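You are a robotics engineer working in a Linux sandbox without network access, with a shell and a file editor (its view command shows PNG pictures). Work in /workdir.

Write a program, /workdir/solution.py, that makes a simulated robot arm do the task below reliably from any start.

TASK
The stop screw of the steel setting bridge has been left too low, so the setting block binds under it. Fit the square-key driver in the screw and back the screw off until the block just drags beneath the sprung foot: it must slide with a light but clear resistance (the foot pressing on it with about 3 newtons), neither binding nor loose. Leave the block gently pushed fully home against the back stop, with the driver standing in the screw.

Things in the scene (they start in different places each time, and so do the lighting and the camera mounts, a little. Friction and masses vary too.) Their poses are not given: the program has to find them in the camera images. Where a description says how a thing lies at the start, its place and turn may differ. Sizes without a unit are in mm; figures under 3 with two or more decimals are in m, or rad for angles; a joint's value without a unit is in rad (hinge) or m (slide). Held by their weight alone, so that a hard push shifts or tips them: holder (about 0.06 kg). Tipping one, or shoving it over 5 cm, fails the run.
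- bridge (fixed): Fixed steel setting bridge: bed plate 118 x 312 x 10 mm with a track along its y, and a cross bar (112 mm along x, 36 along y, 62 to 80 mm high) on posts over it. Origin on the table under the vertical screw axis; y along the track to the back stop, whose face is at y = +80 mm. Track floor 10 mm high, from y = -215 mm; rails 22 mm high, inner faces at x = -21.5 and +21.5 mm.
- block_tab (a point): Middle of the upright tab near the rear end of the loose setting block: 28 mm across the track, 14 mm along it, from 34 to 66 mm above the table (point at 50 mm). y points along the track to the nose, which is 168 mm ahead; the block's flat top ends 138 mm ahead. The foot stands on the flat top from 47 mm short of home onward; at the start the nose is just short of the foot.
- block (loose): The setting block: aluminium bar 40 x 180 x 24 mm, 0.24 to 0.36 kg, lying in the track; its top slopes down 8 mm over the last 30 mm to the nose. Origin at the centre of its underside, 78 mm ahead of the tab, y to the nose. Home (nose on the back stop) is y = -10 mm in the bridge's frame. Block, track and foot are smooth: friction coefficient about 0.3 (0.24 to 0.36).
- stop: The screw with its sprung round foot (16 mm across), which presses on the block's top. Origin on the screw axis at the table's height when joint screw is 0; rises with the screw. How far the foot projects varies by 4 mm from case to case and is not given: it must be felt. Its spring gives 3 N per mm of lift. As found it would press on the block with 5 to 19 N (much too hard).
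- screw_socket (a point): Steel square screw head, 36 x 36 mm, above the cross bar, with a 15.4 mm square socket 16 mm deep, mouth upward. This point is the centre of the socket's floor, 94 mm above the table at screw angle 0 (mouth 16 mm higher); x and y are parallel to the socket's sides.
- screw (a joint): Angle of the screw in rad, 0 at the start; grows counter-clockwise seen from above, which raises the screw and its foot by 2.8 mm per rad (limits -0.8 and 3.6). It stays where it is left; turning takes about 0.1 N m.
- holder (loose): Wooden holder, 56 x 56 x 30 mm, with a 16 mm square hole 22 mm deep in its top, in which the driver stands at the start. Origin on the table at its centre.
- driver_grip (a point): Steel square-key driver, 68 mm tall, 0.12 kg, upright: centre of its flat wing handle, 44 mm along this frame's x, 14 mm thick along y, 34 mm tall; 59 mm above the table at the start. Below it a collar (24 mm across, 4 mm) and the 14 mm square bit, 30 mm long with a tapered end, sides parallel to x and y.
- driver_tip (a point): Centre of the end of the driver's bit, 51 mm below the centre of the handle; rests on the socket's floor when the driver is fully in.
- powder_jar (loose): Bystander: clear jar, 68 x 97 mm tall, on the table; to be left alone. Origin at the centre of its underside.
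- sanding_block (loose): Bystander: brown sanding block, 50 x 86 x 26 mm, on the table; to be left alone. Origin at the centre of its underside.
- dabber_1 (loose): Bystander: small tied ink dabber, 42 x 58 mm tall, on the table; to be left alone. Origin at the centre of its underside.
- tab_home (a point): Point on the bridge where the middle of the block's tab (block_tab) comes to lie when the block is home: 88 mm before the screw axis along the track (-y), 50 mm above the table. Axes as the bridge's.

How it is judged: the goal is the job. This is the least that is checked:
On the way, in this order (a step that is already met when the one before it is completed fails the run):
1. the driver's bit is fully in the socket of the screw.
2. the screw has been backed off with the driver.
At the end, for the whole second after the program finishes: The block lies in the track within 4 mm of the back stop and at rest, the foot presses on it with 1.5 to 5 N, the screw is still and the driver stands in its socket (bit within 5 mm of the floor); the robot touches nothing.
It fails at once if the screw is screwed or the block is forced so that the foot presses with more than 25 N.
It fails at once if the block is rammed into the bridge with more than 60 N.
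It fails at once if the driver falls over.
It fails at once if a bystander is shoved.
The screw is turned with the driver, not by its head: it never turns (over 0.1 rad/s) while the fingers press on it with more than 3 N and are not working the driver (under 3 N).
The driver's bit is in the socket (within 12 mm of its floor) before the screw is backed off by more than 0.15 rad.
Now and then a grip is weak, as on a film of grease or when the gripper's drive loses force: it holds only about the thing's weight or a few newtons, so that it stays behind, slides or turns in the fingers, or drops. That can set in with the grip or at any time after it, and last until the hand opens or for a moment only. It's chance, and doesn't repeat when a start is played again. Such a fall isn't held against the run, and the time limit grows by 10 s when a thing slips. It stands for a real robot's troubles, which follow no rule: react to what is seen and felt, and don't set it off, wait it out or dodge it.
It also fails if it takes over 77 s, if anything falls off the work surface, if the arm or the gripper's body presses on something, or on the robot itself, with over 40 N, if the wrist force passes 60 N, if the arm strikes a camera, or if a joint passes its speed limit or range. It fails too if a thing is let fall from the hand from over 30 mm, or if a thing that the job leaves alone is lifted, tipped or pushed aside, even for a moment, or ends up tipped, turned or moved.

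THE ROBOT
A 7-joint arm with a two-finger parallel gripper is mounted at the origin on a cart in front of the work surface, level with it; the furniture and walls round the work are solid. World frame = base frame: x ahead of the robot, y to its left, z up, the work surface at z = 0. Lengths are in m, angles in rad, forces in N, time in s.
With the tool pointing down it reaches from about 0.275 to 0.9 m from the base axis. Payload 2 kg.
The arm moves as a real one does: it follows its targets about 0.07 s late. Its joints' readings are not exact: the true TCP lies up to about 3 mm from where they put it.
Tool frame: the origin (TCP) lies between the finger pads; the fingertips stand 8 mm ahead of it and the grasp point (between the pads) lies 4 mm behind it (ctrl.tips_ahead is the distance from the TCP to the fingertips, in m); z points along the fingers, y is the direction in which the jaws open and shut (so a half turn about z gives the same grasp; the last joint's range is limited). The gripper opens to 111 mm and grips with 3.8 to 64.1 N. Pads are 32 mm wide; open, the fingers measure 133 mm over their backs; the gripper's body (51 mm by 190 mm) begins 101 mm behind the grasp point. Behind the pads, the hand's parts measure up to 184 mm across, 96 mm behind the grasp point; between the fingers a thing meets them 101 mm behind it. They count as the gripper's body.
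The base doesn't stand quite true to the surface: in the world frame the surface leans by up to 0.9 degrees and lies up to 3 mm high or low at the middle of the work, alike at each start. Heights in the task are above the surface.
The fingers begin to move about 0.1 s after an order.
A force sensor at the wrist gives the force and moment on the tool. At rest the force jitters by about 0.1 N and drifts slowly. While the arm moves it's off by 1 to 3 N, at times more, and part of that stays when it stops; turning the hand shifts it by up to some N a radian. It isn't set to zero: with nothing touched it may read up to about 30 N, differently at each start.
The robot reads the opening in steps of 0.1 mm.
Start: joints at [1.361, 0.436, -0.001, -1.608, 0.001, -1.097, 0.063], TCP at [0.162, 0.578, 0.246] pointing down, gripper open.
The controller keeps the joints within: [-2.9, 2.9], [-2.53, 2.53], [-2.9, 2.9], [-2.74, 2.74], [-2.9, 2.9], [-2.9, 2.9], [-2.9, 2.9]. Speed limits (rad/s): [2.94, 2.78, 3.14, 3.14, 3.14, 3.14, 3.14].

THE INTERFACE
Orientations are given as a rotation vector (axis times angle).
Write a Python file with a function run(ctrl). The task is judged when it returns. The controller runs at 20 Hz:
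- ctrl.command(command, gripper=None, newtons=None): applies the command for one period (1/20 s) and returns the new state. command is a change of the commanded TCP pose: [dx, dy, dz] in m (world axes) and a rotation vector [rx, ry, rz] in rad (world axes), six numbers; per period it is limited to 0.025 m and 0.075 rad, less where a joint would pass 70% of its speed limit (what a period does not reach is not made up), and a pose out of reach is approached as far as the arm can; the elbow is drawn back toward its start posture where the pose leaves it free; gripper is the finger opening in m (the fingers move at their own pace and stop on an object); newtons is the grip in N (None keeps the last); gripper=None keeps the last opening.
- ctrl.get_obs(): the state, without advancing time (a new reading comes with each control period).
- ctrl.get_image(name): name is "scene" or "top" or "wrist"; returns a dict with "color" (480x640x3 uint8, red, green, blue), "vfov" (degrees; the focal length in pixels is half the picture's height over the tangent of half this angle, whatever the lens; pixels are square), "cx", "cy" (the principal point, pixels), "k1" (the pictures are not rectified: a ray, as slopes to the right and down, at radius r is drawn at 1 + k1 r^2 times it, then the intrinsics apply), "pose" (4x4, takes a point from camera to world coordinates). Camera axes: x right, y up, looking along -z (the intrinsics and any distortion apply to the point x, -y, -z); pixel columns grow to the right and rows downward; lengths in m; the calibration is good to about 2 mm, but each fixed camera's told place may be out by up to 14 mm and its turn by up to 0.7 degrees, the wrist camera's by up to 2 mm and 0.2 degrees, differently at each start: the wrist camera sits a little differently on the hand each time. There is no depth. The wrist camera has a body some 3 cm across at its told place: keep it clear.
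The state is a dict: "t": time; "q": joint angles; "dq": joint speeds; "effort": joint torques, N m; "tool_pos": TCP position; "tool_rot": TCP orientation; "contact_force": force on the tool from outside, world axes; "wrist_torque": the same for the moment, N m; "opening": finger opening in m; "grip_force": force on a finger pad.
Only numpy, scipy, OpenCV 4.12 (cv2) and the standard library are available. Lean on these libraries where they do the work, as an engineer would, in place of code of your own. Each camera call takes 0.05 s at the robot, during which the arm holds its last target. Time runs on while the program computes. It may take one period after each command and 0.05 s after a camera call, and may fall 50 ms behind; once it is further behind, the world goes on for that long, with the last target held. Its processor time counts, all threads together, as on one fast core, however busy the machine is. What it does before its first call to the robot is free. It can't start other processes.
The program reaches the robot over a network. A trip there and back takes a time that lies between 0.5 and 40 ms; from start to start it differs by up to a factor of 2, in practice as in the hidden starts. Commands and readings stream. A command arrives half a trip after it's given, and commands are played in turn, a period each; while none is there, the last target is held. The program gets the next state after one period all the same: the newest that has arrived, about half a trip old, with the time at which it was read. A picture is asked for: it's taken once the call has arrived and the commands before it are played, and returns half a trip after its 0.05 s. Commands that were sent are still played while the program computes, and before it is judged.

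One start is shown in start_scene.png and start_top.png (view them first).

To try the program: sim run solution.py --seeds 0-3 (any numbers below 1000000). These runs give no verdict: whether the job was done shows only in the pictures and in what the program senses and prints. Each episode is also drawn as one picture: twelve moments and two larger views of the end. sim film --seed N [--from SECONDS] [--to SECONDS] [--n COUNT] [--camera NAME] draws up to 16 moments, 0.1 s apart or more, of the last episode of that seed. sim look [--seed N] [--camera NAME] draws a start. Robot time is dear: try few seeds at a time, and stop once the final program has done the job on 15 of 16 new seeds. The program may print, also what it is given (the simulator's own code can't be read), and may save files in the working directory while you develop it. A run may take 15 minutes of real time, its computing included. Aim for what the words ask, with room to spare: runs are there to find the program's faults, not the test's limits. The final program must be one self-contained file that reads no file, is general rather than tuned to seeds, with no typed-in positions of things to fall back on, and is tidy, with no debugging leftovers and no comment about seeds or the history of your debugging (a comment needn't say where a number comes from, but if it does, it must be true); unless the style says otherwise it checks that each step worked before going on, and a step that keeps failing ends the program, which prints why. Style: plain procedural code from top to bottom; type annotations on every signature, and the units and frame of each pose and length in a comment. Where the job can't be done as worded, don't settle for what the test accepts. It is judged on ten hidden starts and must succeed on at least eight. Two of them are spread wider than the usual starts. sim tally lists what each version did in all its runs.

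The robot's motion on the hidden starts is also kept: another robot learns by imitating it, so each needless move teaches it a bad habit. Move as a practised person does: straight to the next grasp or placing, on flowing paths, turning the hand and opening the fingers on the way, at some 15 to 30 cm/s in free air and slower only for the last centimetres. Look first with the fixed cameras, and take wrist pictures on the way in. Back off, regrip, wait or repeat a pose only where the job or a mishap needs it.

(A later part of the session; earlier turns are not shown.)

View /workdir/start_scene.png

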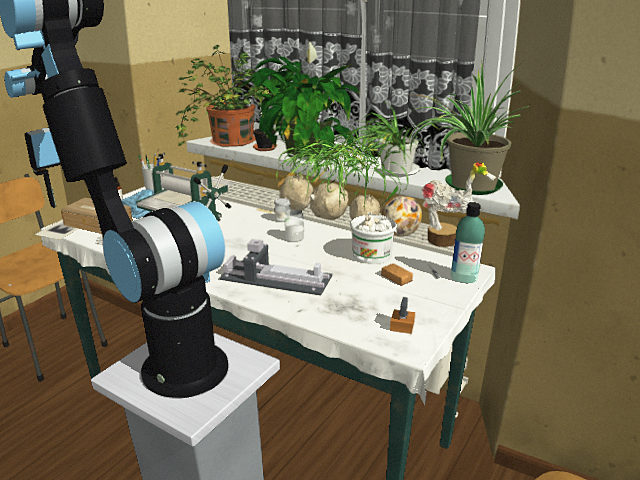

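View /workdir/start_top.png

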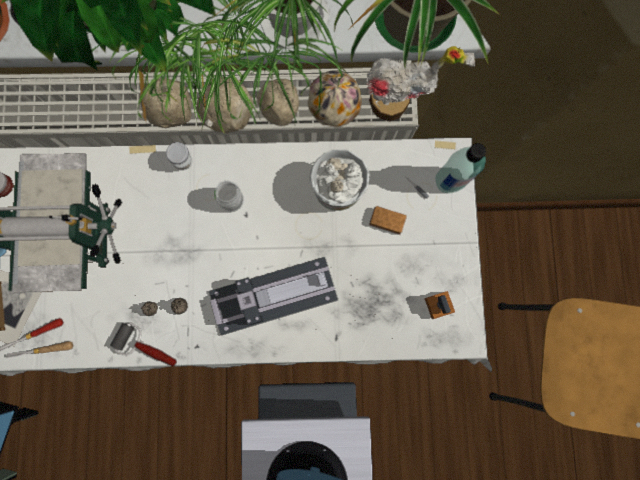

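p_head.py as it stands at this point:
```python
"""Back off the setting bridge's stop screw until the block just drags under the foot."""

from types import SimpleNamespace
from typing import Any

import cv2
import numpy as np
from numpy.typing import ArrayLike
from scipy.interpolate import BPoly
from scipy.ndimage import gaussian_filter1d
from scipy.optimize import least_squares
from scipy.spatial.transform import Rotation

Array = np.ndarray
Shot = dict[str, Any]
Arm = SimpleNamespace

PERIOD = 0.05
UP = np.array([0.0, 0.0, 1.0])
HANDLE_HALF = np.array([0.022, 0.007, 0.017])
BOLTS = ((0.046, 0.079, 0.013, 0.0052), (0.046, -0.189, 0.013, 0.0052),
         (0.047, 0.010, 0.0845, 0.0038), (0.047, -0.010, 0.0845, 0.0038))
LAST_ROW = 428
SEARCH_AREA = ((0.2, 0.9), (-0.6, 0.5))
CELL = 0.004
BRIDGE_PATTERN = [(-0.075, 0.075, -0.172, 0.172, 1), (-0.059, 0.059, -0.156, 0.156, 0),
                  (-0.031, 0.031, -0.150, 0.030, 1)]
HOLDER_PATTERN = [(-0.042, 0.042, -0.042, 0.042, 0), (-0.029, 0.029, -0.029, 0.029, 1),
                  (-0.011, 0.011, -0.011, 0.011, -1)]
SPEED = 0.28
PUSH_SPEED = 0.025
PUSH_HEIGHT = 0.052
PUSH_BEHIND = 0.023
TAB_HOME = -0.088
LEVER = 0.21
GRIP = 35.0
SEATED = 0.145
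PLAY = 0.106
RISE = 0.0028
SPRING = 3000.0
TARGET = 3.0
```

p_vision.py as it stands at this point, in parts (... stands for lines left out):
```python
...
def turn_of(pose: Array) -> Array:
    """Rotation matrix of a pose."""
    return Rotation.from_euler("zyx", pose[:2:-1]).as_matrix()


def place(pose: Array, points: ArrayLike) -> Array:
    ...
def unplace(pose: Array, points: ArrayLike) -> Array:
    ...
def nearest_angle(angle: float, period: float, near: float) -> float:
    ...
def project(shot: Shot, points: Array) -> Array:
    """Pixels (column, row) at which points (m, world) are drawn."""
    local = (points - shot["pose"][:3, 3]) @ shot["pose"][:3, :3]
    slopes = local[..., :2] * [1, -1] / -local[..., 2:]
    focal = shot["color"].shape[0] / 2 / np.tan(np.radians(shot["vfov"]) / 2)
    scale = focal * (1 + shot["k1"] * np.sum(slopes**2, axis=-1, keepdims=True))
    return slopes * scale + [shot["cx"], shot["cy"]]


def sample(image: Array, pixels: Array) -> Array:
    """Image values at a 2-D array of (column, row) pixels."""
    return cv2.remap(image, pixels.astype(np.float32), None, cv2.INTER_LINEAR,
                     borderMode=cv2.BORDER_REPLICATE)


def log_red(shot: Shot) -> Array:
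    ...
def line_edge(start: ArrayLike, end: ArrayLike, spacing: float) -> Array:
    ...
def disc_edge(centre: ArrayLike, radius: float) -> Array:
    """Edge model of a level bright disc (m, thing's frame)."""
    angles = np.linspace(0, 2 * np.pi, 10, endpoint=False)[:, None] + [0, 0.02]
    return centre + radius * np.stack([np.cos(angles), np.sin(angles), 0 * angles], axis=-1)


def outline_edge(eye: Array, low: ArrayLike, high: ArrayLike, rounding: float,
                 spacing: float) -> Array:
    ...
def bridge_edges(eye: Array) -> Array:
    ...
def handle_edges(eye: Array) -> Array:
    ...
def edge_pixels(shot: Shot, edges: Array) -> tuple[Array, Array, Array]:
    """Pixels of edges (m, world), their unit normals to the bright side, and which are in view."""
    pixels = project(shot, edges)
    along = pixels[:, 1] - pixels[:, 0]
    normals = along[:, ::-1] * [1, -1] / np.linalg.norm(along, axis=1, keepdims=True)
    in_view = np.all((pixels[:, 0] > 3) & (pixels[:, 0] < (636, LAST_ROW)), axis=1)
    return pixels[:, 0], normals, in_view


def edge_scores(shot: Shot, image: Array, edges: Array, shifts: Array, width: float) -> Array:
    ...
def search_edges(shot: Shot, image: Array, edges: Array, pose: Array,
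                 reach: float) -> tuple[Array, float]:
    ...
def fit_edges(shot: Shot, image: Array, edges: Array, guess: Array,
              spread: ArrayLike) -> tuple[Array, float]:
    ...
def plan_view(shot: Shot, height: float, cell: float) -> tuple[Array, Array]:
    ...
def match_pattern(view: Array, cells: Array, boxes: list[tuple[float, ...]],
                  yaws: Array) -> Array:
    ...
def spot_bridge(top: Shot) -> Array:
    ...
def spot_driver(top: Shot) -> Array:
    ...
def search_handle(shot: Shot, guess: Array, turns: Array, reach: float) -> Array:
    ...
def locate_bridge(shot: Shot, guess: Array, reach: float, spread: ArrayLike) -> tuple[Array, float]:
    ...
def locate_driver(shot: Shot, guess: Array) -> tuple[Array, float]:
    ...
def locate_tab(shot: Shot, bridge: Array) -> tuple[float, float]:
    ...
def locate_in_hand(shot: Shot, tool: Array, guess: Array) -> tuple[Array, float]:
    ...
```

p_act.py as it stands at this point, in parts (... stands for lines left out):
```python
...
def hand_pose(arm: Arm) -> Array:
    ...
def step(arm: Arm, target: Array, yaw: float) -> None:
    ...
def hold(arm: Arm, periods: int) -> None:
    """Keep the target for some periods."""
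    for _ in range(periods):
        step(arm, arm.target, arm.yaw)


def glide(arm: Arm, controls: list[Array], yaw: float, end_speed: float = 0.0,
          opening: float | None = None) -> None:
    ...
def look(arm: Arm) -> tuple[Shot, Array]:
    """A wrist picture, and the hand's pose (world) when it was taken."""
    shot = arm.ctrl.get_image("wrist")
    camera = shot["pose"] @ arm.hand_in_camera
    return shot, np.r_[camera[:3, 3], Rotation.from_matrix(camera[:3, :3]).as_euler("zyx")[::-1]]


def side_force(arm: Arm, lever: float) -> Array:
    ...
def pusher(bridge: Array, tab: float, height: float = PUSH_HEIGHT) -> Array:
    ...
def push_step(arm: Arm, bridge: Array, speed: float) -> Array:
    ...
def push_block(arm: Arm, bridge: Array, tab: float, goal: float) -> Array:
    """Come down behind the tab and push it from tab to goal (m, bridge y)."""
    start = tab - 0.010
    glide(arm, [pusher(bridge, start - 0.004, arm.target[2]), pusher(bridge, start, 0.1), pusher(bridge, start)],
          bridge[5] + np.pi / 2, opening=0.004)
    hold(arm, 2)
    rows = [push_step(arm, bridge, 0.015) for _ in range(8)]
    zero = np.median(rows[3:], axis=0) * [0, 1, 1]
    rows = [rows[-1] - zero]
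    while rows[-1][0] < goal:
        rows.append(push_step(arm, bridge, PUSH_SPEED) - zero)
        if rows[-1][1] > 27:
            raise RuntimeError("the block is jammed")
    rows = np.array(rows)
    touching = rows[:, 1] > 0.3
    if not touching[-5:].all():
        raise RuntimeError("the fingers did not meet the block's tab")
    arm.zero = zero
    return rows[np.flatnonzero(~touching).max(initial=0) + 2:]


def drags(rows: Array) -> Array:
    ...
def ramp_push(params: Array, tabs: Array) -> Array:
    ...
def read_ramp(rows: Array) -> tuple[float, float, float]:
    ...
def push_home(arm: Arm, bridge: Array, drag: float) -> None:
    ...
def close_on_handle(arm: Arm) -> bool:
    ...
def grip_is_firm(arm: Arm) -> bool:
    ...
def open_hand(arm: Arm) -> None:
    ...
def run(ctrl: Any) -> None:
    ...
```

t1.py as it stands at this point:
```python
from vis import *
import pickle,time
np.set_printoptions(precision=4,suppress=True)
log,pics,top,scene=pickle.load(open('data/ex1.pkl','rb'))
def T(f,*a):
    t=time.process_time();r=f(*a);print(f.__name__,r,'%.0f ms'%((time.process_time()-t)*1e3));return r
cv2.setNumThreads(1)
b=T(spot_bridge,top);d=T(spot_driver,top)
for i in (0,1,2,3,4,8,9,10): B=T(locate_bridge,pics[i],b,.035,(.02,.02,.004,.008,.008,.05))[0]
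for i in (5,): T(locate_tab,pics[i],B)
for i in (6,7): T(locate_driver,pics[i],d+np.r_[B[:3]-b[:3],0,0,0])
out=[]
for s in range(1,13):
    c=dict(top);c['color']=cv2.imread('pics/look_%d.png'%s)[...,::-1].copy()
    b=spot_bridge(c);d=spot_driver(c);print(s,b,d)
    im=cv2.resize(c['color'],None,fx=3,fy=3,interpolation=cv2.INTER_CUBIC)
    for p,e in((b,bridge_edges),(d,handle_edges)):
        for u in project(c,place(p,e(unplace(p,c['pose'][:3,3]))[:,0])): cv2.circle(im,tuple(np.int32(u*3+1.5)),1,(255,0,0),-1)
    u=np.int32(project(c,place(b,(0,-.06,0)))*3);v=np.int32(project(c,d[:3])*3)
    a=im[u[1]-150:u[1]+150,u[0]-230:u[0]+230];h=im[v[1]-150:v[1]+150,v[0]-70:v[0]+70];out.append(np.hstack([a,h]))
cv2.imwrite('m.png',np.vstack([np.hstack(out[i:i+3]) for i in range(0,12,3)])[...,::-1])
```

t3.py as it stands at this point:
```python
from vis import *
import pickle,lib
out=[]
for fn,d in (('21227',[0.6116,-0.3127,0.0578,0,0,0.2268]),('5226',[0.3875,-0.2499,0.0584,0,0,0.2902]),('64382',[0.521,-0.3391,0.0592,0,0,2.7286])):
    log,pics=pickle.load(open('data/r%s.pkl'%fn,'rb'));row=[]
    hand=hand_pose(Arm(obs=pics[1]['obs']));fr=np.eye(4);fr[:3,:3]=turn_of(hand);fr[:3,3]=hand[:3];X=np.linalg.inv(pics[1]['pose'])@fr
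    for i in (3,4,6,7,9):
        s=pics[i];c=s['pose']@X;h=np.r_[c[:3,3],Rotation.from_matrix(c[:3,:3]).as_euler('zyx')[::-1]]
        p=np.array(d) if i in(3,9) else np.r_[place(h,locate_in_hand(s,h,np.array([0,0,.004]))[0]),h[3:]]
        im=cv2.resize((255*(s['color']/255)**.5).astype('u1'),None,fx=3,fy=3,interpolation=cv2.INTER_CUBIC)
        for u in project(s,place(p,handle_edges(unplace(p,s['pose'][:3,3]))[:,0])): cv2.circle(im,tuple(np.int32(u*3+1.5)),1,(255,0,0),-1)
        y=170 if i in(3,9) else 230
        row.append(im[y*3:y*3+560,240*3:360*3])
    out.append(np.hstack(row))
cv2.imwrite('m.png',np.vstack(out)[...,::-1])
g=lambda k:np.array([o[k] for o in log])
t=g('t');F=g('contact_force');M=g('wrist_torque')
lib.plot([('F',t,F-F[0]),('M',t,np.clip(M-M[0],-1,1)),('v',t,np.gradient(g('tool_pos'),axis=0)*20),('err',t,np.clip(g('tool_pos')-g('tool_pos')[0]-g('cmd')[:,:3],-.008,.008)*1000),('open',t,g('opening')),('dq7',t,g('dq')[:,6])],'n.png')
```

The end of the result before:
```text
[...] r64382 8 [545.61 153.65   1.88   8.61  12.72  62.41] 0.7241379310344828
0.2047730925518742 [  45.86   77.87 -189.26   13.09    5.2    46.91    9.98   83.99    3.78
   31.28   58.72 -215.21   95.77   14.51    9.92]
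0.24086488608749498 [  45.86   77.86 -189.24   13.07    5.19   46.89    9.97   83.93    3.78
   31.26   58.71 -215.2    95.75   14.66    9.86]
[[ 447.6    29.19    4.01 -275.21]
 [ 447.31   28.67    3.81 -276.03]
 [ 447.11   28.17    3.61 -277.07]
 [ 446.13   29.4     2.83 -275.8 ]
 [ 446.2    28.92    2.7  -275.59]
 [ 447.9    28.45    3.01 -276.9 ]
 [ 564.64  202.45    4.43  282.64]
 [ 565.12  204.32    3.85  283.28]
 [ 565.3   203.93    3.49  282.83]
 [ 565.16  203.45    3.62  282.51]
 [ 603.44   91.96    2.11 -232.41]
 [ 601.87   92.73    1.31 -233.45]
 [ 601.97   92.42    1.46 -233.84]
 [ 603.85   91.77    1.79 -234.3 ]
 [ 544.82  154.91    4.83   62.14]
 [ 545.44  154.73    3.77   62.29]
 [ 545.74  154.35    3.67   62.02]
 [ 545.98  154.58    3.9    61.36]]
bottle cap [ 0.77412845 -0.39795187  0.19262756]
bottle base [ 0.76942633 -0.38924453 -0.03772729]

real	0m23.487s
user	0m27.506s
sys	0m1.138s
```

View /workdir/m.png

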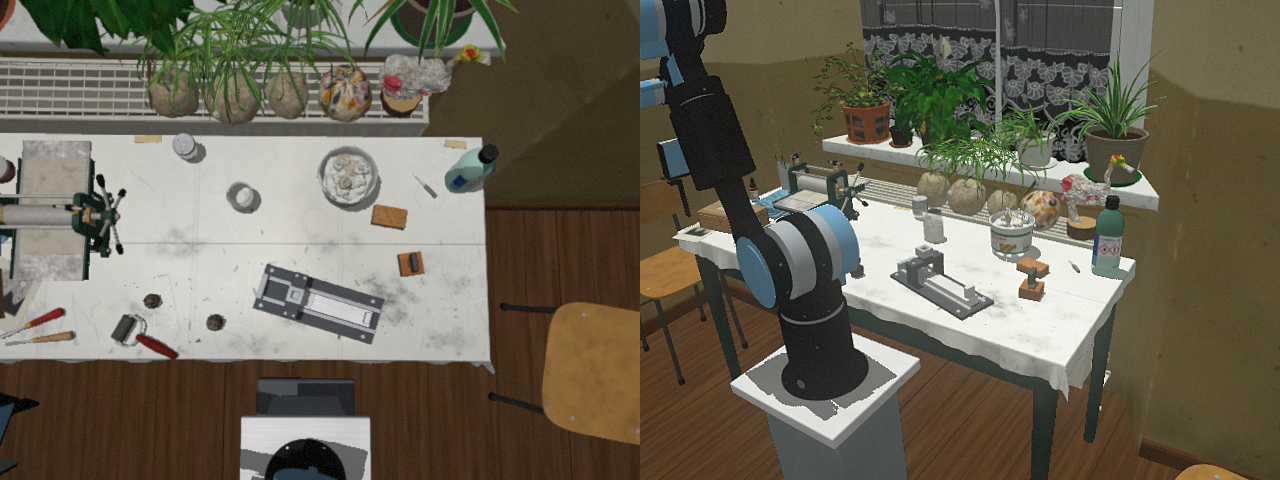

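```bash
cd /workdir; cat > solution.py <<'E'
"""Back off the setting bridge's stop screw until the block just drags under the foot.

1. Find the bridge and the driver with the top camera; refine them with the wrist camera.
2. Slide the block under the foot. The length of the climb up its sloping nose tells how
   hard the foot presses, and the drag on the flat top tells the friction.
3. Fit the driver in the socket and back the screw off by the angle that leaves 3 N.
4. Slide the block on, feeling the drag. Correct the screw if need be, else push it home.

Lengths are in m, angles in rad, forces in N and times in s throughout.
A pose is [x, y, z, roll, pitch, yaw], in the world frame unless it says otherwise.
Bridge frame: origin on the table under the screw, y along the track to the back stop.
Handle frame: origin at the centre of the driver's handle, x along its wing, z up.
Hand frame: origin at the TCP, x toward the wrist camera, y across the jaws, z up.
"""

from types import SimpleNamespace
from typing import Any

import cv2
import numpy as np
from numpy.typing import ArrayLike
from scipy.interpolate import BPoly
from scipy.ndimage import gaussian_filter1d
from scipy.optimize import least_squares
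from scipy.spatial.transform import Rotation

Array = np.ndarray
Shot = dict[str, Any]  # a picture with its calibration, from ctrl.get_image
Arm = SimpleNamespace  # the controller, its last reading and the last command; see start_arm

UP = np.array([0.0, 0.0, 1.0])
TRIES = 4  # attempts at a step before giving up

# The bridge and the block
TAB_HOME = -0.088  # m, bridge y of the tab with the block home
FLAT_FROM = -0.137  # m, bridge y of the tab as the foot comes onto the flat top
RAMP_SLOPE = 8 / 30  # of the block's nose
SPRING = 3000.0  # N per m of the foot's lift
RISE = 0.0028  # m of the foot's rise per rad of the screw
FOOT_WANTED = 3.0  # N
FOOT_TOLERANCE = 0.8  # N either way
# Bolt heads on the +x side, mirrored on the other: x, y, z, radius (m, bridge frame)
BOLTS = ((0.046, 0.0785, 0.013, 0.0052), (0.046, -0.189, 0.013, 0.0052),
         (0.047, 0.010, 0.084, 0.0038), (0.047, -0.010, 0.084, 0.0038))

# The driver
HANDLE_HALF = np.array([0.022, 0.007, 0.017])  # m, handle frame
HANDLE_IN_HOLDER = 0.059  # m, height of the handle's centre above the table
HANDLE_IN_SOCKET = 0.145  # m, the same with the bit on the socket's floor
SOCKET_DEPTH = 0.016  # m
PLAY = 0.12  # rad either way, of the bit in the socket plus the give of the grip

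# The hand
PERIOD = 0.05  # s
SPEED = 0.28  # m/s in free air
ACCELERATION = 0.45  # m/s^2, mean over a ramp
TURN_RATE = 0.85  # rad/s, mean over a turn
GRIP = 35.0  # N
GRASP_BELOW = 0.002  # m from the handle's centre down to the TCP
OPEN_FOR_HANDLE = 0.04  # m of finger opening
SHUT_FOR_PUSH = 0.004  # m of finger opening
PUSH_HEIGHT = 0.052  # m, bridge z of the TCP while pushing the tab
PUSH_BEHIND = 0.023  # m from the tab's middle back to the TCP while pushing it
TAB_LEVER = 0.21  # m from the wrist sensor down to the contact on the tab
BIT_LEVER = 0.26  # m from the wrist sensor down to the driver's bit

# The pictures
LAST_ROW = 428  # pixels; below it the gripper's body fills the wrist picture
SEARCH_AREA = ((0.2, 0.9), (-0.6, 0.5))  # m, world x and y: the table within reach
# Plan-view patterns, painted in order: x0, x1, y0, y1 (m, about the thing's middle), value
BRIDGE_PATTERN = [(-0.075, 0.075, -0.172, 0.172, 1), (-0.059, 0.059, -0.156, 0.156, 0),
                  (-0.031, 0.031, -0.150, 0.030, 1)]
HOLDER_PATTERN = [(-0.042, 0.042, -0.042, 0.042, 0), (-0.029, 0.029, -0.029, 0.029, 1),
                  (-0.011, 0.011, -0.011, 0.011, -1)]


# ---------------------------------------------------------------- geometry


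def turn_of(pose: Array) -> Array:
    """Rotation matrix of a pose."""
    return Rotation.from_euler("zyx", pose[:2:-1]).as_matrix()


def pose_of(position: Array, turn: Array) -> Array:
    """Pose from a position (m) and a rotation matrix, in the frame they are given in."""
    return np.r_[position, Rotation.from_matrix(turn).as_euler("zyx")[::-1]]


def place(pose: Array, points: ArrayLike) -> Array:
    """Points (m) of a thing's own frame, in the world frame."""
    return np.asarray(points) @ turn_of(pose).T + pose[:3]


def unplace(pose: Array, points: ArrayLike) -> Array:
    """Points (m) of the world frame, in a thing's own frame."""
    return (np.asarray(points) - pose[:3]) @ turn_of(pose)


def handle_yaw(yaw: float, near: float) -> float:
    """Of the two hand yaws (rad, world) that fit a handle at yaw, the one closer to near."""
    return yaw + np.pi * round((near - yaw) / np.pi)


def project(shot: Shot, points: Array) -> Array:
    """Pixels (column, row) at which points (m, world) are drawn."""
    local = (points - shot["pose"][:3, 3]) @ shot["pose"][:3, :3]
    slopes = local[..., :2] * [1, -1] / -local[..., 2:]
    focal = shot["color"].shape[0] / 2 / np.tan(np.radians(shot["vfov"]) / 2)
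    scale = focal * (1 + shot["k1"] * np.sum(slopes**2, axis=-1, keepdims=True))
    return slopes * scale + [shot["cx"], shot["cy"]]


def eye_in(shot: Shot, pose: Array) -> Array:
    """The camera's place (m) in the frame of a thing at pose (world)."""
    return unplace(pose, shot["pose"][:3, 3])


def sample(image: Array, pixels: Array) -> Array:
    """Image values at a 2-D array of (column, row) pixels."""
    return cv2.remap(image, pixels.astype(np.float32), None, cv2.INTER_LINEAR,
                     borderMode=cv2.BORDER_REPLICATE)


def log_red(shot: Shot) -> Array:
    """Log of the red channel: an edge makes the same step in light and in shadow."""
    return cv2.log(shot["color"][..., 0].astype(np.float32) + 10)


def warmth(color: Array) -> Array:
    """Red against blue: high on wood, about 0 on steel and on the table, lit or not."""
    red, blue = color[..., 0].astype(np.float32), color[..., 2].astype(np.float32)
    return (red - blue) / (red + blue + 20)


# ---------------------------------------------------------------- edge models
# An edge model is an (n, 2, 3) array in m: each row is a point on an edge and a second
# point just along that edge, with the bright side to the left.


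def line_edge(start: ArrayLike, end: ArrayLike, spacing: float) -> Array:
    """Edge model of a straight edge (m, thing's frame), with points spacing (m) apart."""
    span = np.subtract(end, start)
    count = max(1, round(np.linalg.norm(span) / spacing))
    shares = (np.arange(count)[:, None] + [0.5, 0.51]) / count
    return start + shares[..., None] * span


def disc_edge(centre: ArrayLike, radius: float) -> Array:
    """Edge model of a level bright disc (m, thing's frame)."""
    angles = np.linspace(0, 2 * np.pi, 10, endpoint=False)[:, None] + [0, 0.02]
    return centre + radius * np.stack([np.cos(angles), np.sin(angles), 0 * angles], axis=-1)


def outline_edge(eye: Array, low: ArrayLike, high: ArrayLike, rounding: float,
                 spacing: float) -> Array:
    """Edge model of a dark rounded box's outline, seen from eye above it (m, thing's frame)."""
    limits = np.transpose([np.add(low, rounding), np.subtract(high, rounding)])
    corners = np.array(np.meshgrid(*limits)).reshape(3, -1).T
    rays = corners - eye
    hull = cv2.convexHull((rays[:, :2] / -rays[:, 2:]).astype(np.float32),
                          clockwise=True, returnPoints=False).ravel()
    edges = []
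    for start, end in zip(corners[hull], corners[np.roll(hull, -1)]):
        outward = np.cross(end - start, start - eye)
        edges.append(line_edge(start, end, spacing) + rounding * outward / np.linalg.norm(outward))
    return np.concatenate(edges)


def bridge_edges(eye: Array) -> Array:
    """The plate's outline, the rails and the bolt heads, seen from eye (m, bridge frame)."""
    edges = [outline_edge(eye, (-0.059, -0.2155, 0), (0.059, 0.0965, 0.010), 0.001, 0.008)]
    for side in (-1, 1):
        edges += [disc_edge((side * x, y, z), radius) for x, y, z, radius in BOLTS]
        if side * eye[0] < 0.03:
            rail = line_edge((side * 0.0315, -0.21, 0.0215), (side * 0.0315, -0.05, 0.0215), 0.008)
            edges.append(rail[:, ::side])
    return np.concatenate(edges)


def handle_edges(eye: Array) -> Array:
    """The outline of the driver's handle, seen from eye (m, handle frame)."""
    return outline_edge(eye, -HANDLE_HALF, HANDLE_HALF, 0.003, 0.002)


def edge_pixels(shot: Shot, edges: Array) -> tuple[Array, Array, Array]:
    """Pixels of edges (m, world), their unit normals to the bright side, and which are in view."""
    pixels = project(shot, edges)
    along = pixels[:, 1] - pixels[:, 0]
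    normals = along[:, ::-1] * [1, -1] / np.linalg.norm(along, axis=1, keepdims=True)
    in_view = np.all((pixels[:, 0] > 3) & (pixels[:, 0] < (636, LAST_ROW)), axis=1)
    return pixels[:, 0], normals, in_view


def edge_scores(image: Array, pixels: Array, normals: Array, width: float) -> Array:
    """How well each row of edge pixels lies within width (pixels) of an image edge, -1 to 1."""
    steps = sample(image, pixels + width * normals) - sample(image, pixels - width * normals)
    return np.tanh(steps / 0.3).mean(axis=1)


def search_edges(shot: Shot, image: Array, edges: Array, guess: Array, reach: float) -> Array:
    """The level shift of a pose (world), within reach (m), that best matches the edges."""
    steps = np.arange(-reach, reach + 1e-6, 0.002)
    moves = np.array(np.meshgrid(steps, steps, [0.0])).reshape(3, -1).T
    shifts = project(shot, guess[:3] + moves) - project(shot, guess[:3])
    pixels, normals, _ = edge_pixels(shot, place(guess, edges[::2]))
    scores = edge_scores(image, pixels + shifts[:, None], normals, 3.0)
    return guess + np.r_[moves[scores.argmax()], 0, 0, 0]


def fit_edges(shot: Shot, image: Array, edges: Array, guess: Array,
              spread: ArrayLike) -> tuple[Array, float]:
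    """Pose (world) that lays the edges on the image, and the share of them that then agree.

    spread (m and rad) says how far each of the guess's six numbers may be off.
    """
    pose, nudges = guess, np.eye(6) * 1e-5
    for reach in (9, 6, 3, 2):  # pixels
        pixels, normals, in_view = edge_pixels(shot, place(pose, edges))
        offsets = np.arange(-reach - 1, reach + 1.1, 0.25)
        profiles = sample(image, pixels[:, None] + offsets[:, None] * normals[:, None])
        steps = profiles[:, 8:] - profiles[:, :-8]
        found = in_view & (steps.max(axis=1) > 0.15)
        if found.sum() < 10:
            return guess, 0.0
        points, normals = edges[found, 0], normals[found]
        hits = pixels[found] + offsets[4 + steps[found].argmax(axis=1), None] * normals
        for _ in range(3):  # Gauss-Newton steps with Cauchy weights
            drawn = np.array([project(shot, place(trial, points)) for trial in (pose, *(pose + nudges))])
            misses = np.sum((drawn - hits) * normals, axis=2)
            weights = 1 / np.sqrt(1 + (misses[0] / (reach / 4))**2)
            rows = np.vstack([(misses[1:] - misses[0]).T / 1e-5 * weights[:, None],
                              np.diag(1 / np.asarray(spread))])
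            wanted = np.r_[-misses[0] * weights, (guess - pose) / spread]
            pose = pose + np.linalg.lstsq(rows, wanted, rcond=None)[0]
    return pose, float(np.sum(np.abs(misses[0]) < 1.0) / in_view.sum())


# ---------------------------------------------------------------- finding things


def plan_view(shot: Shot, height: float, cell: float) -> tuple[Array, Array]:
    """The picture laid out at a height (m, world) in cells (m), and their places (m, world)."""
    xs, ys = (np.arange(low, high, cell) for low, high in SEARCH_AREA)
    cells = np.stack(np.meshgrid(xs, ys, [height]), axis=-1)[:, :, 0]
    return sample(shot["color"], project(shot, cells)).astype(np.float32), cells


def match_pattern(view: Array, cells: Array, boxes: list[tuple[float, ...]], yaws: Array) -> Array:
    """Pose (world), at one of the yaws (rad), where a pattern best fits a plan view."""
    cell = cells[0, 1, 0] - cells[0, 0, 0]
    half = int(np.hypot(boxes[0][1], boxes[0][3]) / cell)
    x, y = np.meshgrid(*[np.arange(-half, half + 1) * cell] * 2)
    pattern = np.full(x.shape, np.nan, np.float32)
    for x0, x1, y0, y1, value in boxes:
        pattern[(x >= x0) & (x <= x1) & (y >= y0) & (y <= y1)] = value
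    pattern = np.nan_to_num(pattern - np.nanmean(pattern))
    best, pose = -np.inf, np.zeros(6)
    for yaw in yaws:
        turn = cv2.getRotationMatrix2D((half, half), -np.degrees(yaw), 1)
        scores = cv2.filter2D(view, -1, cv2.warpAffine(pattern, turn, x.shape))
        _, score, _, (column, row) = cv2.minMaxLoc(scores)
        if score > best:
            best, pose = score, np.r_[cells[row, column], 0, 0, yaw]
    return pose


def spot_bridge(top: Shot) -> Array:
    """Rough pose (world) of the bridge in the top picture."""
    view, cells = plan_view(top, 0.01, 0.008)
    grey = view.mean(axis=2)
    light = np.clip(grey / np.percentile(grey, 70), 0.4, 0.9).astype(np.float32)
    plate = match_pattern(light, cells, BRIDGE_PATTERN, np.radians(np.arange(-84, 90, 6)))
    guess = np.r_[place(plate, (0, 0.059, -0.01)), plate[3:]]
    pose, quality = fit_edges(top, log_red(top), bridge_edges(eye_in(top, guess)), guess,
                              (0.01, 0.01, 1e-4, 1e-4, 1e-4, 0.1))
    if quality < 0.35:
        raise RuntimeError("the top camera does not show the bridge")
    return pose


def fit_driver(shot: Shot, guess: Array, reach: float) -> tuple[Array, float]:
    """Pose (world) of the handle of the driver in its holder, and the quality, 0 to 1.

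    The holder's outline is searched within reach (m) of the guess (world). The driver stands
    at its centre, with the handle along whichever of its two axes shows steel.
    """
    wood = np.clip(warmth(shot["color"]), 0, 0.35)
    edges = outline_edge(eye_in(shot, guess), (-0.028, -0.028, -HANDLE_IN_HOLDER),
                         (0.028, 0.028, 0.030 - HANDLE_IN_HOLDER), 0.0003, 0.002)
    pose = search_edges(shot, -3 * wood, edges, guess, reach)
    pose, quality = fit_edges(shot, -3 * wood, edges, pose, (0.01, 0.01, 0.002, 1e-4, 1e-4, 0.3))
    # Points (m, handle frame) on the handle's top, clear of the collar
    wing = np.stack(np.meshgrid([-0.019, -0.015, 0.015, 0.019], [-0.003, 0, 0.003], [0.017]), axis=-1)
    steel = -log_red(shot) - 5 * wood
    poses = [pose, pose + [0, 0, 0, 0, 0, np.pi / 2]]
    scores = [sample(steel, project(shot, place(trial, wing[:, :, 0]))).mean() for trial in poses]
    return poses[int(np.argmax(scores))], quality * (abs(scores[0] - scores[1]) > 0.3)


def spot_driver(top: Shot) -> Array:
    """Rough pose (world) of the handle of the driver in its holder, in the top picture."""
    view, cells = plan_view(top, 0.03, 0.005)
    holder = match_pattern(np.clip(warmth(view), 0.1, 0.35), cells, HOLDER_PATTERN,
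                           np.radians(np.arange(0, 90, 10)))
    holder[2] = HANDLE_IN_HOLDER
    return fit_driver(top, holder, 0.004)[0]


def fit_bridge(shot: Shot, guess: Array, reach: float) -> tuple[Array, float]:
    """Pose (world) of the bridge in a wrist picture, within reach (m) of a guess, and the quality."""
    image, edges = log_red(shot), bridge_edges(eye_in(shot, guess))
    pose = search_edges(shot, image, edges, guess, reach)
    return fit_edges(shot, image, edges, pose, (0.02, 0.02, 0.004, 0.015, 0.015, 0.05))


def find_tab(shot: Shot, bridge: Array) -> tuple[float, float]:
    """Place (m, bridge y) of the block's tab in a wrist picture, and the quality, 0 to 1."""
    image = log_red(shot)
    places = np.arange(-0.21, -0.17, 0.0005)  # m, bridge y: the nose is short of the foot
    across = np.stack(np.meshgrid(np.linspace(-0.01, 0.01, 11), places, [0.0]), axis=-1)[:, :, 0]
    steps = []
    # Front bottom, front top and rear top edge: y from the tab's middle and bridge z (m)
    for y, z in ((0.007, 0.034), (0.007, 0.0655), (-0.007, 0.0655)):
        ahead, behind = (sample(image, project(shot, place(bridge, across + (0, y + half, z))))
                         for half in (0.001, -0.001))
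        steps.append(np.median(ahead - behind, axis=1))
    # The tab's front face is darker than the level faces; what shows behind the tab varies.
    evidence = np.sqrt(np.clip([steps[0], -steps[1], np.abs(steps[2])], 0, 0.2) / 0.2)
    scores = gaussian_filter1d(evidence.mean(axis=0), 2)
    return float(places[scores.argmax()]), float(scores.max())


def find_grip(shot: Shot, hand: Array) -> Array:
    """Centre (m, hand frame) of the handle just grasped, with the hand at a pose (world)."""
    guess = np.r_[place(hand, GRASP_BELOW * UP), hand[3:]]
    pose, quality = fit_edges(shot, log_red(shot), handle_edges(eye_in(shot, guess)), guess,
                              (0.004, 0.002, 1e-4, 1e-4, 1e-4, 0.01))
    return unplace(hand, (pose if quality > 0.4 else guess)[:3])


def find_slip(shot: Shot, hand: Array, grip: Array) -> float:
    """How far (m) the handle has slid down from grip (m, hand frame); hand is a pose (world)."""
    slips = np.arange(-0.006, 0.029, 0.0005)
    # The two ends of the handle's outline (m, hand frame): near bottom edge and far top edge
    ends = grip + np.concatenate([line_edge((0.0218, -0.003, -0.015), (0.0218, 0.003, -0.015), 0.001)[:, ::-1],
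                                  line_edge((-0.0215, -0.003, 0.0156), (-0.0215, 0.003, 0.0156), 0.001)])
    _, normals, _ = edge_pixels(shot, place(hand, ends))
    pixels = project(shot, place(hand, ends[:, 0] - slips[:, None, None] * UP))
    scores = gaussian_filter1d(edge_scores(log_red(shot), pixels, normals, 2.5), 2, mode="nearest")
    return float(slips[np.argmax(scores - 5 * np.abs(slips))])


# ---------------------------------------------------------------- moving and feeling


def start_arm(ctrl: Any) -> Arm:
    """The arm's state: target (m, world), yaw (rad, world), velocity (m/s, world), opening (m)."""
    camera, obs = ctrl.get_image("wrist")["pose"], ctrl.get_obs()
    hand = np.eye(4)
    hand[:3, :3] = Rotation.from_rotvec(obs["tool_rot"]).as_matrix() * [1, -1, -1]
    hand[:3, 3] = obs["tool_pos"]
    return Arm(ctrl=ctrl, obs=obs, target=hand[:3, 3], yaw=np.arctan2(hand[1, 0], hand[0, 0]),
               velocity=np.zeros(3), opening=None, hand_in_camera=np.linalg.inv(camera) @ hand)


def step(arm: Arm, move: Array, turn: float = 0.0) -> None:
    """Command a move (m, world) and a turn about the vertical (rad) for one period."""
    arm.obs = arm.ctrl.command(np.r_[move, 0, 0, turn], gripper=arm.opening, newtons=GRIP)
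    arm.target, arm.yaw, arm.velocity = arm.target + move, arm.yaw + turn, move / PERIOD


def hold(arm: Arm, periods: int) -> None:
    """Keep the target for some periods."""
    for _ in range(periods):
        step(arm, np.zeros(3))


def eased_turns(angle: float, count: int) -> Array:
    """An angle (rad) cut into count steps that start and end gently."""
    shares = np.linspace(0, 1, count + 1)
    return np.diff(angle * shares**2 * (3 - 2 * shares))


def glide(arm: Arm, controls: list[Array], yaw: float, end_speed: float = 0.0,
          opening: float | None = None) -> None:
    """Move on a Bezier curve to the last control point (m, world), arriving at end_speed (m/s).

    On the way the hand turns to yaw (rad, world) and the fingers go to opening (m).
    """
    curve = BPoly(np.array([arm.target, *controls])[:, None], [0, 1])(np.linspace(0, 1, 200))
    lengths = np.r_[0, np.cumsum(np.linalg.norm(np.diff(curve, axis=0), axis=1))]
    length = lengths[-1]
    if length < 0.0005:
        return
    start_speed = max(arm.velocity @ (curve[1] - curve[0]) / lengths[1], 0.0)
    ends = (start_speed + end_speed) / 2
    ramp = min(0.55, (np.sqrt(ends**2 + 4 * ACCELERATION * length) - ends) / (2 * ACCELERATION))
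    duration = max((length - ends * ramp) / SPEED + ramp, 2 * ramp, abs(yaw - arm.yaw) / TURN_RATE)
    count = int(duration / PERIOD) + 1
    times = (np.arange(count) + 0.5) / count * duration
    rising, falling = (np.sin(np.pi / 2 * np.minimum(t / ramp, 1))**2 for t in (times, duration - times))
    strides = (start_speed * (1 - rising) + end_speed * (1 - falling)) * PERIOD
    cruise = rising + falling - 1
    strides += cruise * (length - strides.sum()) / cruise.sum()
    for travelled, turn in zip(np.cumsum(strides), eased_turns(yaw - arm.yaw, count)):
        if opening is not None and travelled > 0.2 * length:
            arm.opening = opening
        step(arm, [np.interp(travelled, lengths, axis) for axis in curve.T] - arm.target, turn)


def look(arm: Arm) -> tuple[Shot, Array]:
    """A wrist picture, and the hand's pose (world) when it was taken."""
    shot = arm.ctrl.get_image("wrist")
    hand = shot["pose"] @ arm.hand_in_camera
    return shot, pose_of(hand[:3, 3], hand[:3, :3])


def feel(arm: Arm, lever: float) -> Array:
    """Force (N, world, not zeroed) on a point lever (m) below the wrist sensor.

    Its level part is taken from the moment, which is much quieter than the force reading.
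    """
    return np.cross(UP, arm.obs["wrist_torque"]) / lever + arm.obs["contact_force"][2] * UP


# ---------------------------------------------------------------- the block


def pusher(bridge: Array, tab: float, height: float = PUSH_HEIGHT) -> Array:
    """TCP (m, world) for pushing the tab at tab (m, bridge y), at a height (m, bridge z)."""
    return place(bridge, (0, tab - PUSH_BEHIND, height))


def push_step(arm: Arm, bridge: Array, speed: float) -> Array:
    """Push for a period at speed (m/s). Gives the tab's place (m, bridge y), push and load (N)."""
    along = turn_of(bridge)[:, 1]
    step(arm, along * speed * PERIOD)
    force = feel(arm, TAB_LEVER)
    return np.array([unplace(bridge, arm.obs["tool_pos"])[1] + PUSH_BEHIND, -force @ along, force[2]])


def drag_of(push: ArrayLike, load: ArrayLike) -> Array:
    """The block's own drag (N): the push less what the fingers' downward load adds to it."""
    return push - 0.37 * np.clip(load, -np.abs(push), np.abs(push))


def slide_block(arm: Arm, bridge: Array, tab: float, goal: float) -> tuple[Array, Array, Array]:
    """Come down behind the tab and slide it from tab to goal (m, bridge y).

    Gives the tab's places (m, bridge y), the drags (N) there, and push_step's zero reading.
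    """
    start = tab - 0.010
    onward = arm.target + arm.velocity * 0.25
    glide(arm, [onward, pusher(bridge, start - 0.004, onward[2] - bridge[2]),
                pusher(bridge, start, 0.09), pusher(bridge, start)],
          bridge[5] + np.pi / 2, opening=SHUT_FOR_PUSH)
    hold(arm, 2)
    run_up = [push_step(arm, bridge, 0.015) for _ in range(8)]
    zero = np.median(run_up[3:], axis=0) * [0, 1, 1]
    readings = [run_up[-1] - zero]
    while readings[-1][0] < goal:
        readings.append(push_step(arm, bridge, 0.025) - zero)
        if readings[-1][1] > 26:
            raise RuntimeError("the block jams in the track")
    places, pushes, loads = np.transpose(readings)
    first = np.flatnonzero(pushes < 0.3).max(initial=0) + 2
    if first > len(places) - 3:
        raise RuntimeError("the fingers did not meet the block's tab")
    drags = drag_of(pushes[first:], gaussian_filter1d(loads[first:], 3, mode="nearest"))
    return places[first:], drags, zero


def climb_drag(params: Array, places: Array) -> Array:
    """Drag (N) with the tab at places (m, bridge y) as the foot climbs the block's nose.

    params: drag without the foot (N), drag per N of the foot, the foot's force on the flat
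    top (N), and the tab's place (m, bridge y) as the foot gets there.
    """
    free, per_newton, foot, top = params
    crest = 0.0036  # m of travel over which the round foot passes from the slope to the flat
    short = np.maximum(top - places, 0)
    steepness = np.minimum(short / crest, 1)
    drop = (short - crest * steepness * (1 - steepness / 2)) * RAMP_SLOPE
    return free + np.maximum(foot - SPRING * drop, 0) * (per_newton + 0.18 * steepness)


def read_climb(places: Array, drags: Array) -> tuple[float, float, float]:
    """Drag without the foot (N), drag per N of the foot and the foot's force (N), from a climb."""
    free = np.clip(np.median(drags[:4]), 0.5, 1.4)
    guess = [free, 0.6, np.clip((drags[-1] - free) / 0.6, 4, 22), FLAT_FROM]
    fit = least_squares(lambda params: climb_drag(params, places) - drags, guess,
                        bounds=([0.4, 0.45, 0, FLAT_FROM - 0.008], [1.5, 0.78, 25, FLAT_FROM + 0.008]),
                        x_scale=[1, 0.1, 1, 0.001], loss="soft_l1", f_scale=0.2)
    if np.median(np.abs(fit.fun)) > 0.6 or fit.x[2] < FOOT_WANTED:
        raise RuntimeError("the block's drag does not feel like the foot climbing onto it")
    return fit.x[0], fit.x[1], fit.x[2]


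def push_home(arm: Arm, bridge: Array, tab: float, drag: float, zero: Array) -> None:
    """Push on from tab (m, bridge y) until the back stop adds to the drag (N), and leave it."""
    extra = 0.0
    while extra < 3 and tab < TAB_HOME + 0.006:
        speed = np.clip((TAB_HOME - 0.003 - tab) * 3, 0.007, 0.04)
        tab, push, load = push_step(arm, bridge, speed) - zero
        extra = drag_of(push, load) - drag
    glide(arm, [pusher(bridge, tab - 0.015), pusher(bridge, tab - 0.02, 0.09)], arm.yaw)
    if abs(tab - TAB_HOME) > 0.005:
        raise RuntimeError(f"the block stopped {(TAB_HOME - tab) * 1000:.0f} mm short of home")


def leave_tab_for(arm: Arm, bridge: Array, handle: Array, yaw: float) -> None:
    """Rise from the tab and swing over a handle (m, world), opening, to yaw (rad, world)."""
    clear = arm.target - 0.015 * turn_of(bridge)[:, 1]
    rise = max(0.12, handle[2] + 0.04)
    glide(arm, [clear, clear + rise * UP, handle + 0.13 * UP, handle + 0.08 * UP], yaw, 0.05,
          OPEN_FOR_HANDLE)


# ---------------------------------------------------------------- the driver


def grip_is_firm(arm: Arm) -> bool:
    """Whether the pads lie flat on the handle and press on it."""
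    return abs(arm.obs["opening"] - 2 * HANDLE_HALF[1]) < 0.001 and arm.obs["grip_force"] > GRIP / 2


def close_hand(arm: Arm) -> bool:
    """Close the fingers on the handle; whether the grip is firm."""
    arm.opening = 0.0
    for _ in range(12):
        hold(arm, 1)
        if grip_is_firm(arm):
            return True
    return False


def open_hand(arm: Arm) -> None:
    """Open the fingers until they are clear of the handle."""
    arm.opening = OPEN_FOR_HANDLE
    for _ in range(20):
        hold(arm, 1)
        if arm.obs["opening"] > 0.024:
            return
    raise RuntimeError("the fingers do not open")


def grasp(arm: Arm, controls: list[Array], yaw: float) -> None:
    """Glide through controls (m, world) to yaw (rad, world) and take a firm grip of the handle."""
    glide(arm, controls, yaw)
    for _ in range(TRIES):
        if close_hand(arm):
            return
        print("The grip is not firm; gripping again.")
        open_hand(arm)
    raise RuntimeError("no firm grip on the driver's handle")


def draw_driver(arm: Arm, driver: Array) -> Array:
    """From above, draw the driver at a rough pose (world) out of its holder.

    Gives the handle's centre (m, hand frame).
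    """
    for _ in range(TRIES):
        found, quality = fit_driver(look(arm)[0], driver, 0.016)
        if quality > 0.4:
            break
        glide(arm, [arm.target + 0.02 * UP], arm.yaw)
    else:
        raise RuntimeError("the driver is not to be seen standing in its holder")
    hold_at = found[:3] - GRASP_BELOW * UP
    grasp(arm, [hold_at + 0.04 * UP, hold_at + 0.03 * UP, hold_at], handle_yaw(found[5], arm.yaw))
    for _ in range(TRIES):
        grip = find_grip(*look(arm))
        glide(arm, [hold_at + 0.015 * UP], arm.yaw, 0.04)  # the bit is still in the hole
        slip = find_slip(*look(arm), grip)
        if slip < 0.003 and grip_is_firm(arm):
            glide(arm, [hold_at + 0.038 * UP], arm.yaw, 0.14)
            return grip
        print(f"The driver slid {slip * 1000:.0f} mm in the fingers; gripping again.")
        glide(arm, [hold_at + np.clip(slip, 0, 0.015) * UP], arm.yaw)
        open_hand(arm)
        grasp(arm, [hold_at], arm.yaw)
    raise RuntimeError("the driver keeps sliding out of the fingers")


def lower_bit(arm: Arm, seat: Array) -> Array:
    """Lower the TCP to seat (m, world) or to the socket's floor, giving way to the socket's sides.

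    Gives the zero reading of the force on the bit (N, world).
    """
    run_up = []
    for _ in range(4):
        step(arm, -0.025 * PERIOD * UP)
        run_up.append(feel(arm, BIT_LEVER))
    zero = np.mean(run_up[1:], axis=0)
    for _ in range(70):
        force = feel(arm, BIT_LEVER) - zero
        left = arm.obs["tool_pos"][2] - seat[2]
        if left < -0.006 or (left < 0.005 and force[2] > 3 + np.linalg.norm(force[:2])):
            break
        speed = np.clip(left * 3, 0.009, 0.025) * np.clip(1 - force[2] / 8, -0.5, 1)
        step(arm, np.r_[np.clip(force[:2] * 6e-5, -5e-4, 5e-4), -speed * PERIOD])
    step(arm, (arm.obs["tool_pos"][2] - arm.target[2]) * UP)
    return zero


def seat_driver(arm: Arm, bridge: Array, grip: Array) -> Array | None:
    """Carry the driver, held at grip (m, hand frame), to the screw and seat it in the socket.

    Gives the zero reading of the force on the bit (N, world), or None if the driver is lost.
    """
    over = place(bridge, (0, 0, HANDLE_IN_SOCKET + 0.048))
    glide(arm, [arm.target + 0.12 * UP, over + 0.05 * UP, over], bridge[5], 0.04)
    for aside in (0.0, 0.004, -0.004, 0.008):  # m, hand x: where a turned driver's bit may be
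        if arm.obs["opening"] < 0.01:
            return None
        shot, hand = look(arm)
        seen, quality = fit_bridge(shot, bridge, 0.002)
        socket = seen if quality > 0.5 else bridge
        seated = place(socket, (0, 0, HANDLE_IN_SOCKET - 0.04)) + 0.04 * UP
        held = grip + (aside, 0, -find_slip(shot, hand, grip))
        seat = seated - turn_of(hand) @ held
        mouth = seat + (SOCKET_DEPTH + 0.008) * UP
        glide(arm, [(arm.target + mouth) / 2 * UP + mouth * (1 - UP), mouth], arm.yaw, 0.025)
        zero = lower_bit(arm, seat)
        shot, hand = look(arm)
        slip = find_slip(shot, hand, grip)
        if arm.obs["opening"] > 0.01 and abs(hand[2] + grip[2] - slip - seated[2]) < 0.006:
            if abs(slip) > 0.003 or not grip_is_firm(arm):
                print(f"The driver slid {slip * 1000:.0f} mm in the fingers; gripping again.")
                open_hand(arm)
                grasp(arm, [arm.target - slip * UP], arm.yaw)
            return zero
        print("The bit did not go into the socket; trying again.")
        glide(arm, [mouth + 0.012 * UP], arm.yaw)
    raise RuntimeError("the driver's bit does not go into the socket")


def turn_handle(arm: Arm, angle: float, zero: Array) -> None:
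    """Turn the seated driver by angle (rad, counter-clockwise), following the screw, and let go.

    zero is the reading of the force on the bit (N, world) with nothing touched.
    """
    goal = arm.yaw + angle
    for _ in range(TRIES):
        left = goal - arm.yaw
        for turn in eased_turns(left, int(abs(left) / TURN_RATE / PERIOD) + 4):
            force = feel(arm, BIT_LEVER) - zero - 1.5 * UP
            give = np.clip(force * [5e-5, 5e-5, 1.2e-5], -4e-4, 4e-4)
            step(arm, give + RISE * turn * UP, turn)
            if not grip_is_firm(arm):
                break
        hold(arm, 2)
        done = grip_is_firm(arm) and abs(goal - arm.yaw) < 1e-6
        open_hand(arm)
        if done:
            return
        print("The handle gave in the fingers; gripping again.")
        grasp(arm, [arm.target], arm.yaw)
    raise RuntimeError("the grip keeps giving way on the driver's handle")


# ---------------------------------------------------------------- the job


def survey(arm: Arm) -> tuple[Array, float, Array]:
    """Find the bridge (pose, world), its block's tab (m, bridge y) and the driver (pose, world)."""
    top = arm.ctrl.get_image("top")
    rough, driver = spot_bridge(top), spot_driver(top)
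    yaw = rough[5] + np.pi / 2
    glide(arm, [place(rough, (0, 0, 0.24)), place(rough, (0, -0.11, 0.2))], yaw, 0.06)
    for _ in range(TRIES):
        shot, _ = look(arm)
        bridge, quality = fit_bridge(shot, rough, 0.036)
        tab, tab_quality = find_tab(shot, bridge)
        if quality > 0.6 and tab_quality > 0.4:
            # The top camera is off by much the same at the driver as at the bridge.
            driver[:3] = place(bridge, unplace(rough, driver[:3]))
            return bridge, tab, driver
        glide(arm, [arm.target - 0.012 * turn_of(rough)[:, 1]], yaw)
    raise RuntimeError("the wrist camera does not show the bridge and its block")


def fit_the_driver(arm: Arm, bridge: Array, driver: Array) -> Array:
    """Fetch the driver (rough pose, world) and seat it. Gives the bit's zero reading (N, world)."""
    yaw = handle_yaw(driver[5], bridge[5])
    leave_tab_for(arm, bridge, driver[:3], yaw)
    for _ in range(TRIES):
        zero = seat_driver(arm, bridge, draw_driver(arm, driver))
        if zero is not None:
            return zero
        print("The driver is gone from the fingers; looking for it in the holder.")
        glide(arm, [driver[:3] + 0.16 * UP, driver[:3] + 0.08 * UP], yaw, 0.05, OPEN_FOR_HANDLE)
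    raise RuntimeError("the driver keeps dropping from the fingers")


def set_the_stop(arm: Arm) -> None:
    """Do the whole job."""
    bridge, tab, driver = survey(arm)

    places, drags, _ = slide_block(arm, bridge, tab, FLAT_FROM + 0.010)
    free, per_newton, foot = read_climb(places, drags)
    print(f"As found, the foot presses with {foot:.1f} N.")

    bit_zero = fit_the_driver(arm, bridge, driver)

    slack = 0.0  # rad by which the bit is already turned in the socket
    for attempt in range(TRIES):
        if attempt:
            leave_tab_for(arm, bridge, hold_at, hold_yaw)
            grasp(arm, [hold_at], hold_yaw)
        screw_turn = (foot - FOOT_WANTED) / (SPRING * RISE)
        turn_handle(arm, screw_turn + np.sign(screw_turn) * PLAY - slack, bit_zero)
        hold_at, hold_yaw, slack = arm.target, arm.yaw, np.sign(screw_turn) * PLAY
        glide(arm, [hold_at + 0.028 * UP], hold_yaw, 0.12)

        tab = places[-1] + 0.0015  # the arm's lag carried the block on that much
        places, drags, zero = slide_block(arm, bridge, tab, tab + 0.007)
        foot = (drags.mean() - free) / per_newton
        print(f"After a turn of {screw_turn:.2f} rad, the foot presses with {foot:.1f} N.")
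        if abs(foot - FOOT_WANTED) <= FOOT_TOLERANCE:
            push_home(arm, bridge, places[-1], drags.mean(), zero)
            print("The block is home.")
            return
    glide(arm, [pusher(bridge, tab - 0.015)], arm.yaw)
    raise RuntimeError("the foot's force does not settle near 3 N")


def run(ctrl: Any) -> None:
    """Do the job, or say why it had to stop."""
    try:
        set_the_stop(start_arm(ctrl))
    except RuntimeError as reason:
        print(f"Stopped: {reason}.")
E
cat > t4.py <<'E'
from solution import *
import pickle,time
np.set_printoptions(precision=4,suppress=True)
rng=np.random.default_rng(0)
top0=pickle.load(open('data/ex1.pkl','rb'))[2]
for s in range(1,13):
    c=dict(top0);c['color']=cv2.imread('pics/look_%d.png'%s)[...,::-1].copy()
    b=spot_bridge(c);d=spot_driver(c);print(s,b[[0,1,5]],fit_edges(c,log_red(c),bridge_edges(eye_in(c,b)),b,[.01]*6)[1],d[[0,1,2,5]],fit_driver(c,d,.002)[1])
for fn in ('21227','5226','64382'):
    log,pics=pickle.load(open('data/r%s.pkl'%fn,'rb'))
    o=pics[1]['obs'];fr=np.eye(4);fr[:3,:3]=Rotation.from_rotvec(o['tool_rot']).as_matrix()*[1,-1,-1];fr[:3,3]=o['tool_pos'];X=np.linalg.inv(pics[1]['pose'])@fr
    H=lambda s:pose_of((s['pose']@X)[:3,3],(s['pose']@X)[:3,:3])
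    r=spot_bridge(pics[0]);d=spot_driver(pics[0]);b,q=fit_bridge(pics[2],r,.036);d[:3]=place(b,unplace(r,d[:3]))
    print(fn,b,q,find_tab(pics[2],b));print(' d',d,fit_driver(pics[3],d,.016))
    print(' spread',np.ptp([fit_bridge(pics[2],r+rng.uniform(-1,1,6)*[.015,.015,0,0,0,.035],.036)[0] for i in range(20)],axis=0),np.ptp([fit_driver(pics[3],d+rng.uniform(-1,1,6)*[.01,.01,0,0,0,.15],.016)[0] for i in range(20)],axis=0))
    g=find_grip(pics[4],H(pics[4]));print(' g',g,[round(find_slip(pics[i],H(pics[i]),g),4) for i in range(4,9)],[[round(find_slip(pics[i],H(pics[i]),g+s*UP)-s,4) for i in range(4,8)] for s in (.004,.012,.022)])
    print(' b2',fit_bridge(pics[6],b,.002))
E
python3 t4.py
```

```text
1 [0.597  0.2264 0.2844] 0.9471153846153846 [ 0.6473 -0.2937  0.0582  0.0744] 0.9436619718309859
2 [ 0.6239  0.1036 -0.2218] 0.8894230769230769 [ 0.4172 -0.2373  0.0582  0.2625] 0.9436619718309859
3 [0.5668 0.158  0.06  ] 0.9230769230769231 [ 0.5467 -0.3306  0.058   2.7175] 0.8169014084507042
4 [ 0.553   0.0361 -0.2281] 0.9182692307692307 [ 0.4028 -0.2764  0.0583  0.4682] 0.9859154929577465
5 [ 0.614   0.1178 -0.1175] 0.9134615384615384 [ 0.5469 -0.379   0.0583 -0.0246] 0.0
6 [ 0.5564  0.0897 -0.1011] 0.9326923076923077 [ 0.464  -0.308   0.0583  2.989 ] 0.6619718309859155
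7 [ 0.4987  0.1314 -0.1498] 0.9375 [ 0.578  -0.2699  0.0581  2.7486] 0.9436619718309859
8 [0.58   0.2467 0.1923] 0.9278846153846154 [ 0.4138 -0.3645  0.0581  2.7506] 0.9225352112676056
9 [0.576  0.1215 0.1496] 0.9278846153846154 [ 0.4669 -0.3862  0.0583 -0.0525] 0.0
10 [ 0.4759  0.036  -0.1898] 0.941747572815534 [ 0.487  -0.2461  0.0582  0.1052] 0.8028169014084507
11 [ 0.5992  0.0717 -0.2954] 0.9326923076923077 [ 0.4465 -0.3388  0.0585  2.5804] 0.9507042253521126
12 [ 0.6414  0.1453 -0.2266] 0.9326923076923077 [ 0.4297 -0.3379  0.0579  2.2457] 0.8873239436619719
21227 [0.5647 0.202  0.0022 0.0076 0.0089 0.2828] 0.9086021505376344 (-0.19149999999999998, 0.79350745677948)
 d [ 0.6158 -0.3133  0.0559 -0.     -0.      0.0618] (array([ 0.6101, -0.3151,  0.0564,  0.    , -0.    ,  0.0598]), np.float64(0.8943661971830986))
 spread [0.     0.     0.0002 0.0008 0.0007 0.0001] [0.0003 0.0002 0.001  0.     0.     0.0026]
 g [-0.0036  0.0011  0.002 ] [0.0, 0.0, 0.0, 0.0, 0.0005] [[0.0, 0.0, 0.0, 0.0], [0.0, 0.0, 0.0, 0.0], [0.0, 0.0, 0.0, 0.0]]
 b2 (array([0.5649, 0.2039, 0.0026, 0.0129, 0.0103, 0.2842]), 0.8028846153846154)
5226 [ 0.6035  0.0917  0.0007  0.0099  0.0074 -0.2329] 0.9285714285714286 (-0.18599999999999997, 0.8044090867042542)
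 d [ 0.3891 -0.2529  0.0576 -0.     -0.      0.2511] (array([ 0.3871, -0.2495,  0.0582,  0.    , -0.    ,  0.2877]), np.float64(0.9436619718309859))
 spread [0.0078 0.0336 0.0016 0.0367 0.0224 0.0014] [0.     0.     0.0001 0.     0.     0.001 ]
 g [-0.0019 -0.0008  0.002 ] [0.0, 0.0, 0.0, -0.0005, 0.0] [[0.0, 0.0, 0.0, -0.0005], [0.0, 0.0, 0.0, -0.0005], [0.0, 0.0, 0.0, -0.0005]]
 b2 (array([ 0.6015,  0.0925, -0.0001,  0.0107,  0.009 , -0.2324]), 0.8028846153846154)
64382 [0.5448 0.1546 0.0026 0.007  0.0084 0.0623] 0.8876404494382022 (-0.19099999999999998, 0.7759886384010315)
 d [ 0.5257 -0.3398  0.0573 -0.     -0.      2.7168] (array([ 0.5202, -0.3378,  0.057 ,  0.    , -0.    ,  2.7246]), np.float64(0.8873239436619719))
 spread [0.0003 0.0014 0.0004 0.0158 0.0164 0.0026] [0.     0.     0.0001 0.     0.     0.001 ]
 g [-0.0008 -0.0007  0.002 ] [0.0015, 0.0015, 0.002, 0.002, 0.0015] [[0.0015, 0.0015, 0.002, 0.002], [0.0015, 0.0015, 0.002, 0.002], [0.0015, 0.0015, 0.002, 0.002]]
 b2 (array([0.5451, 0.1543, 0.0023, 0.0122, 0.0097, 0.063 ]), 0.7788461538461539)
```

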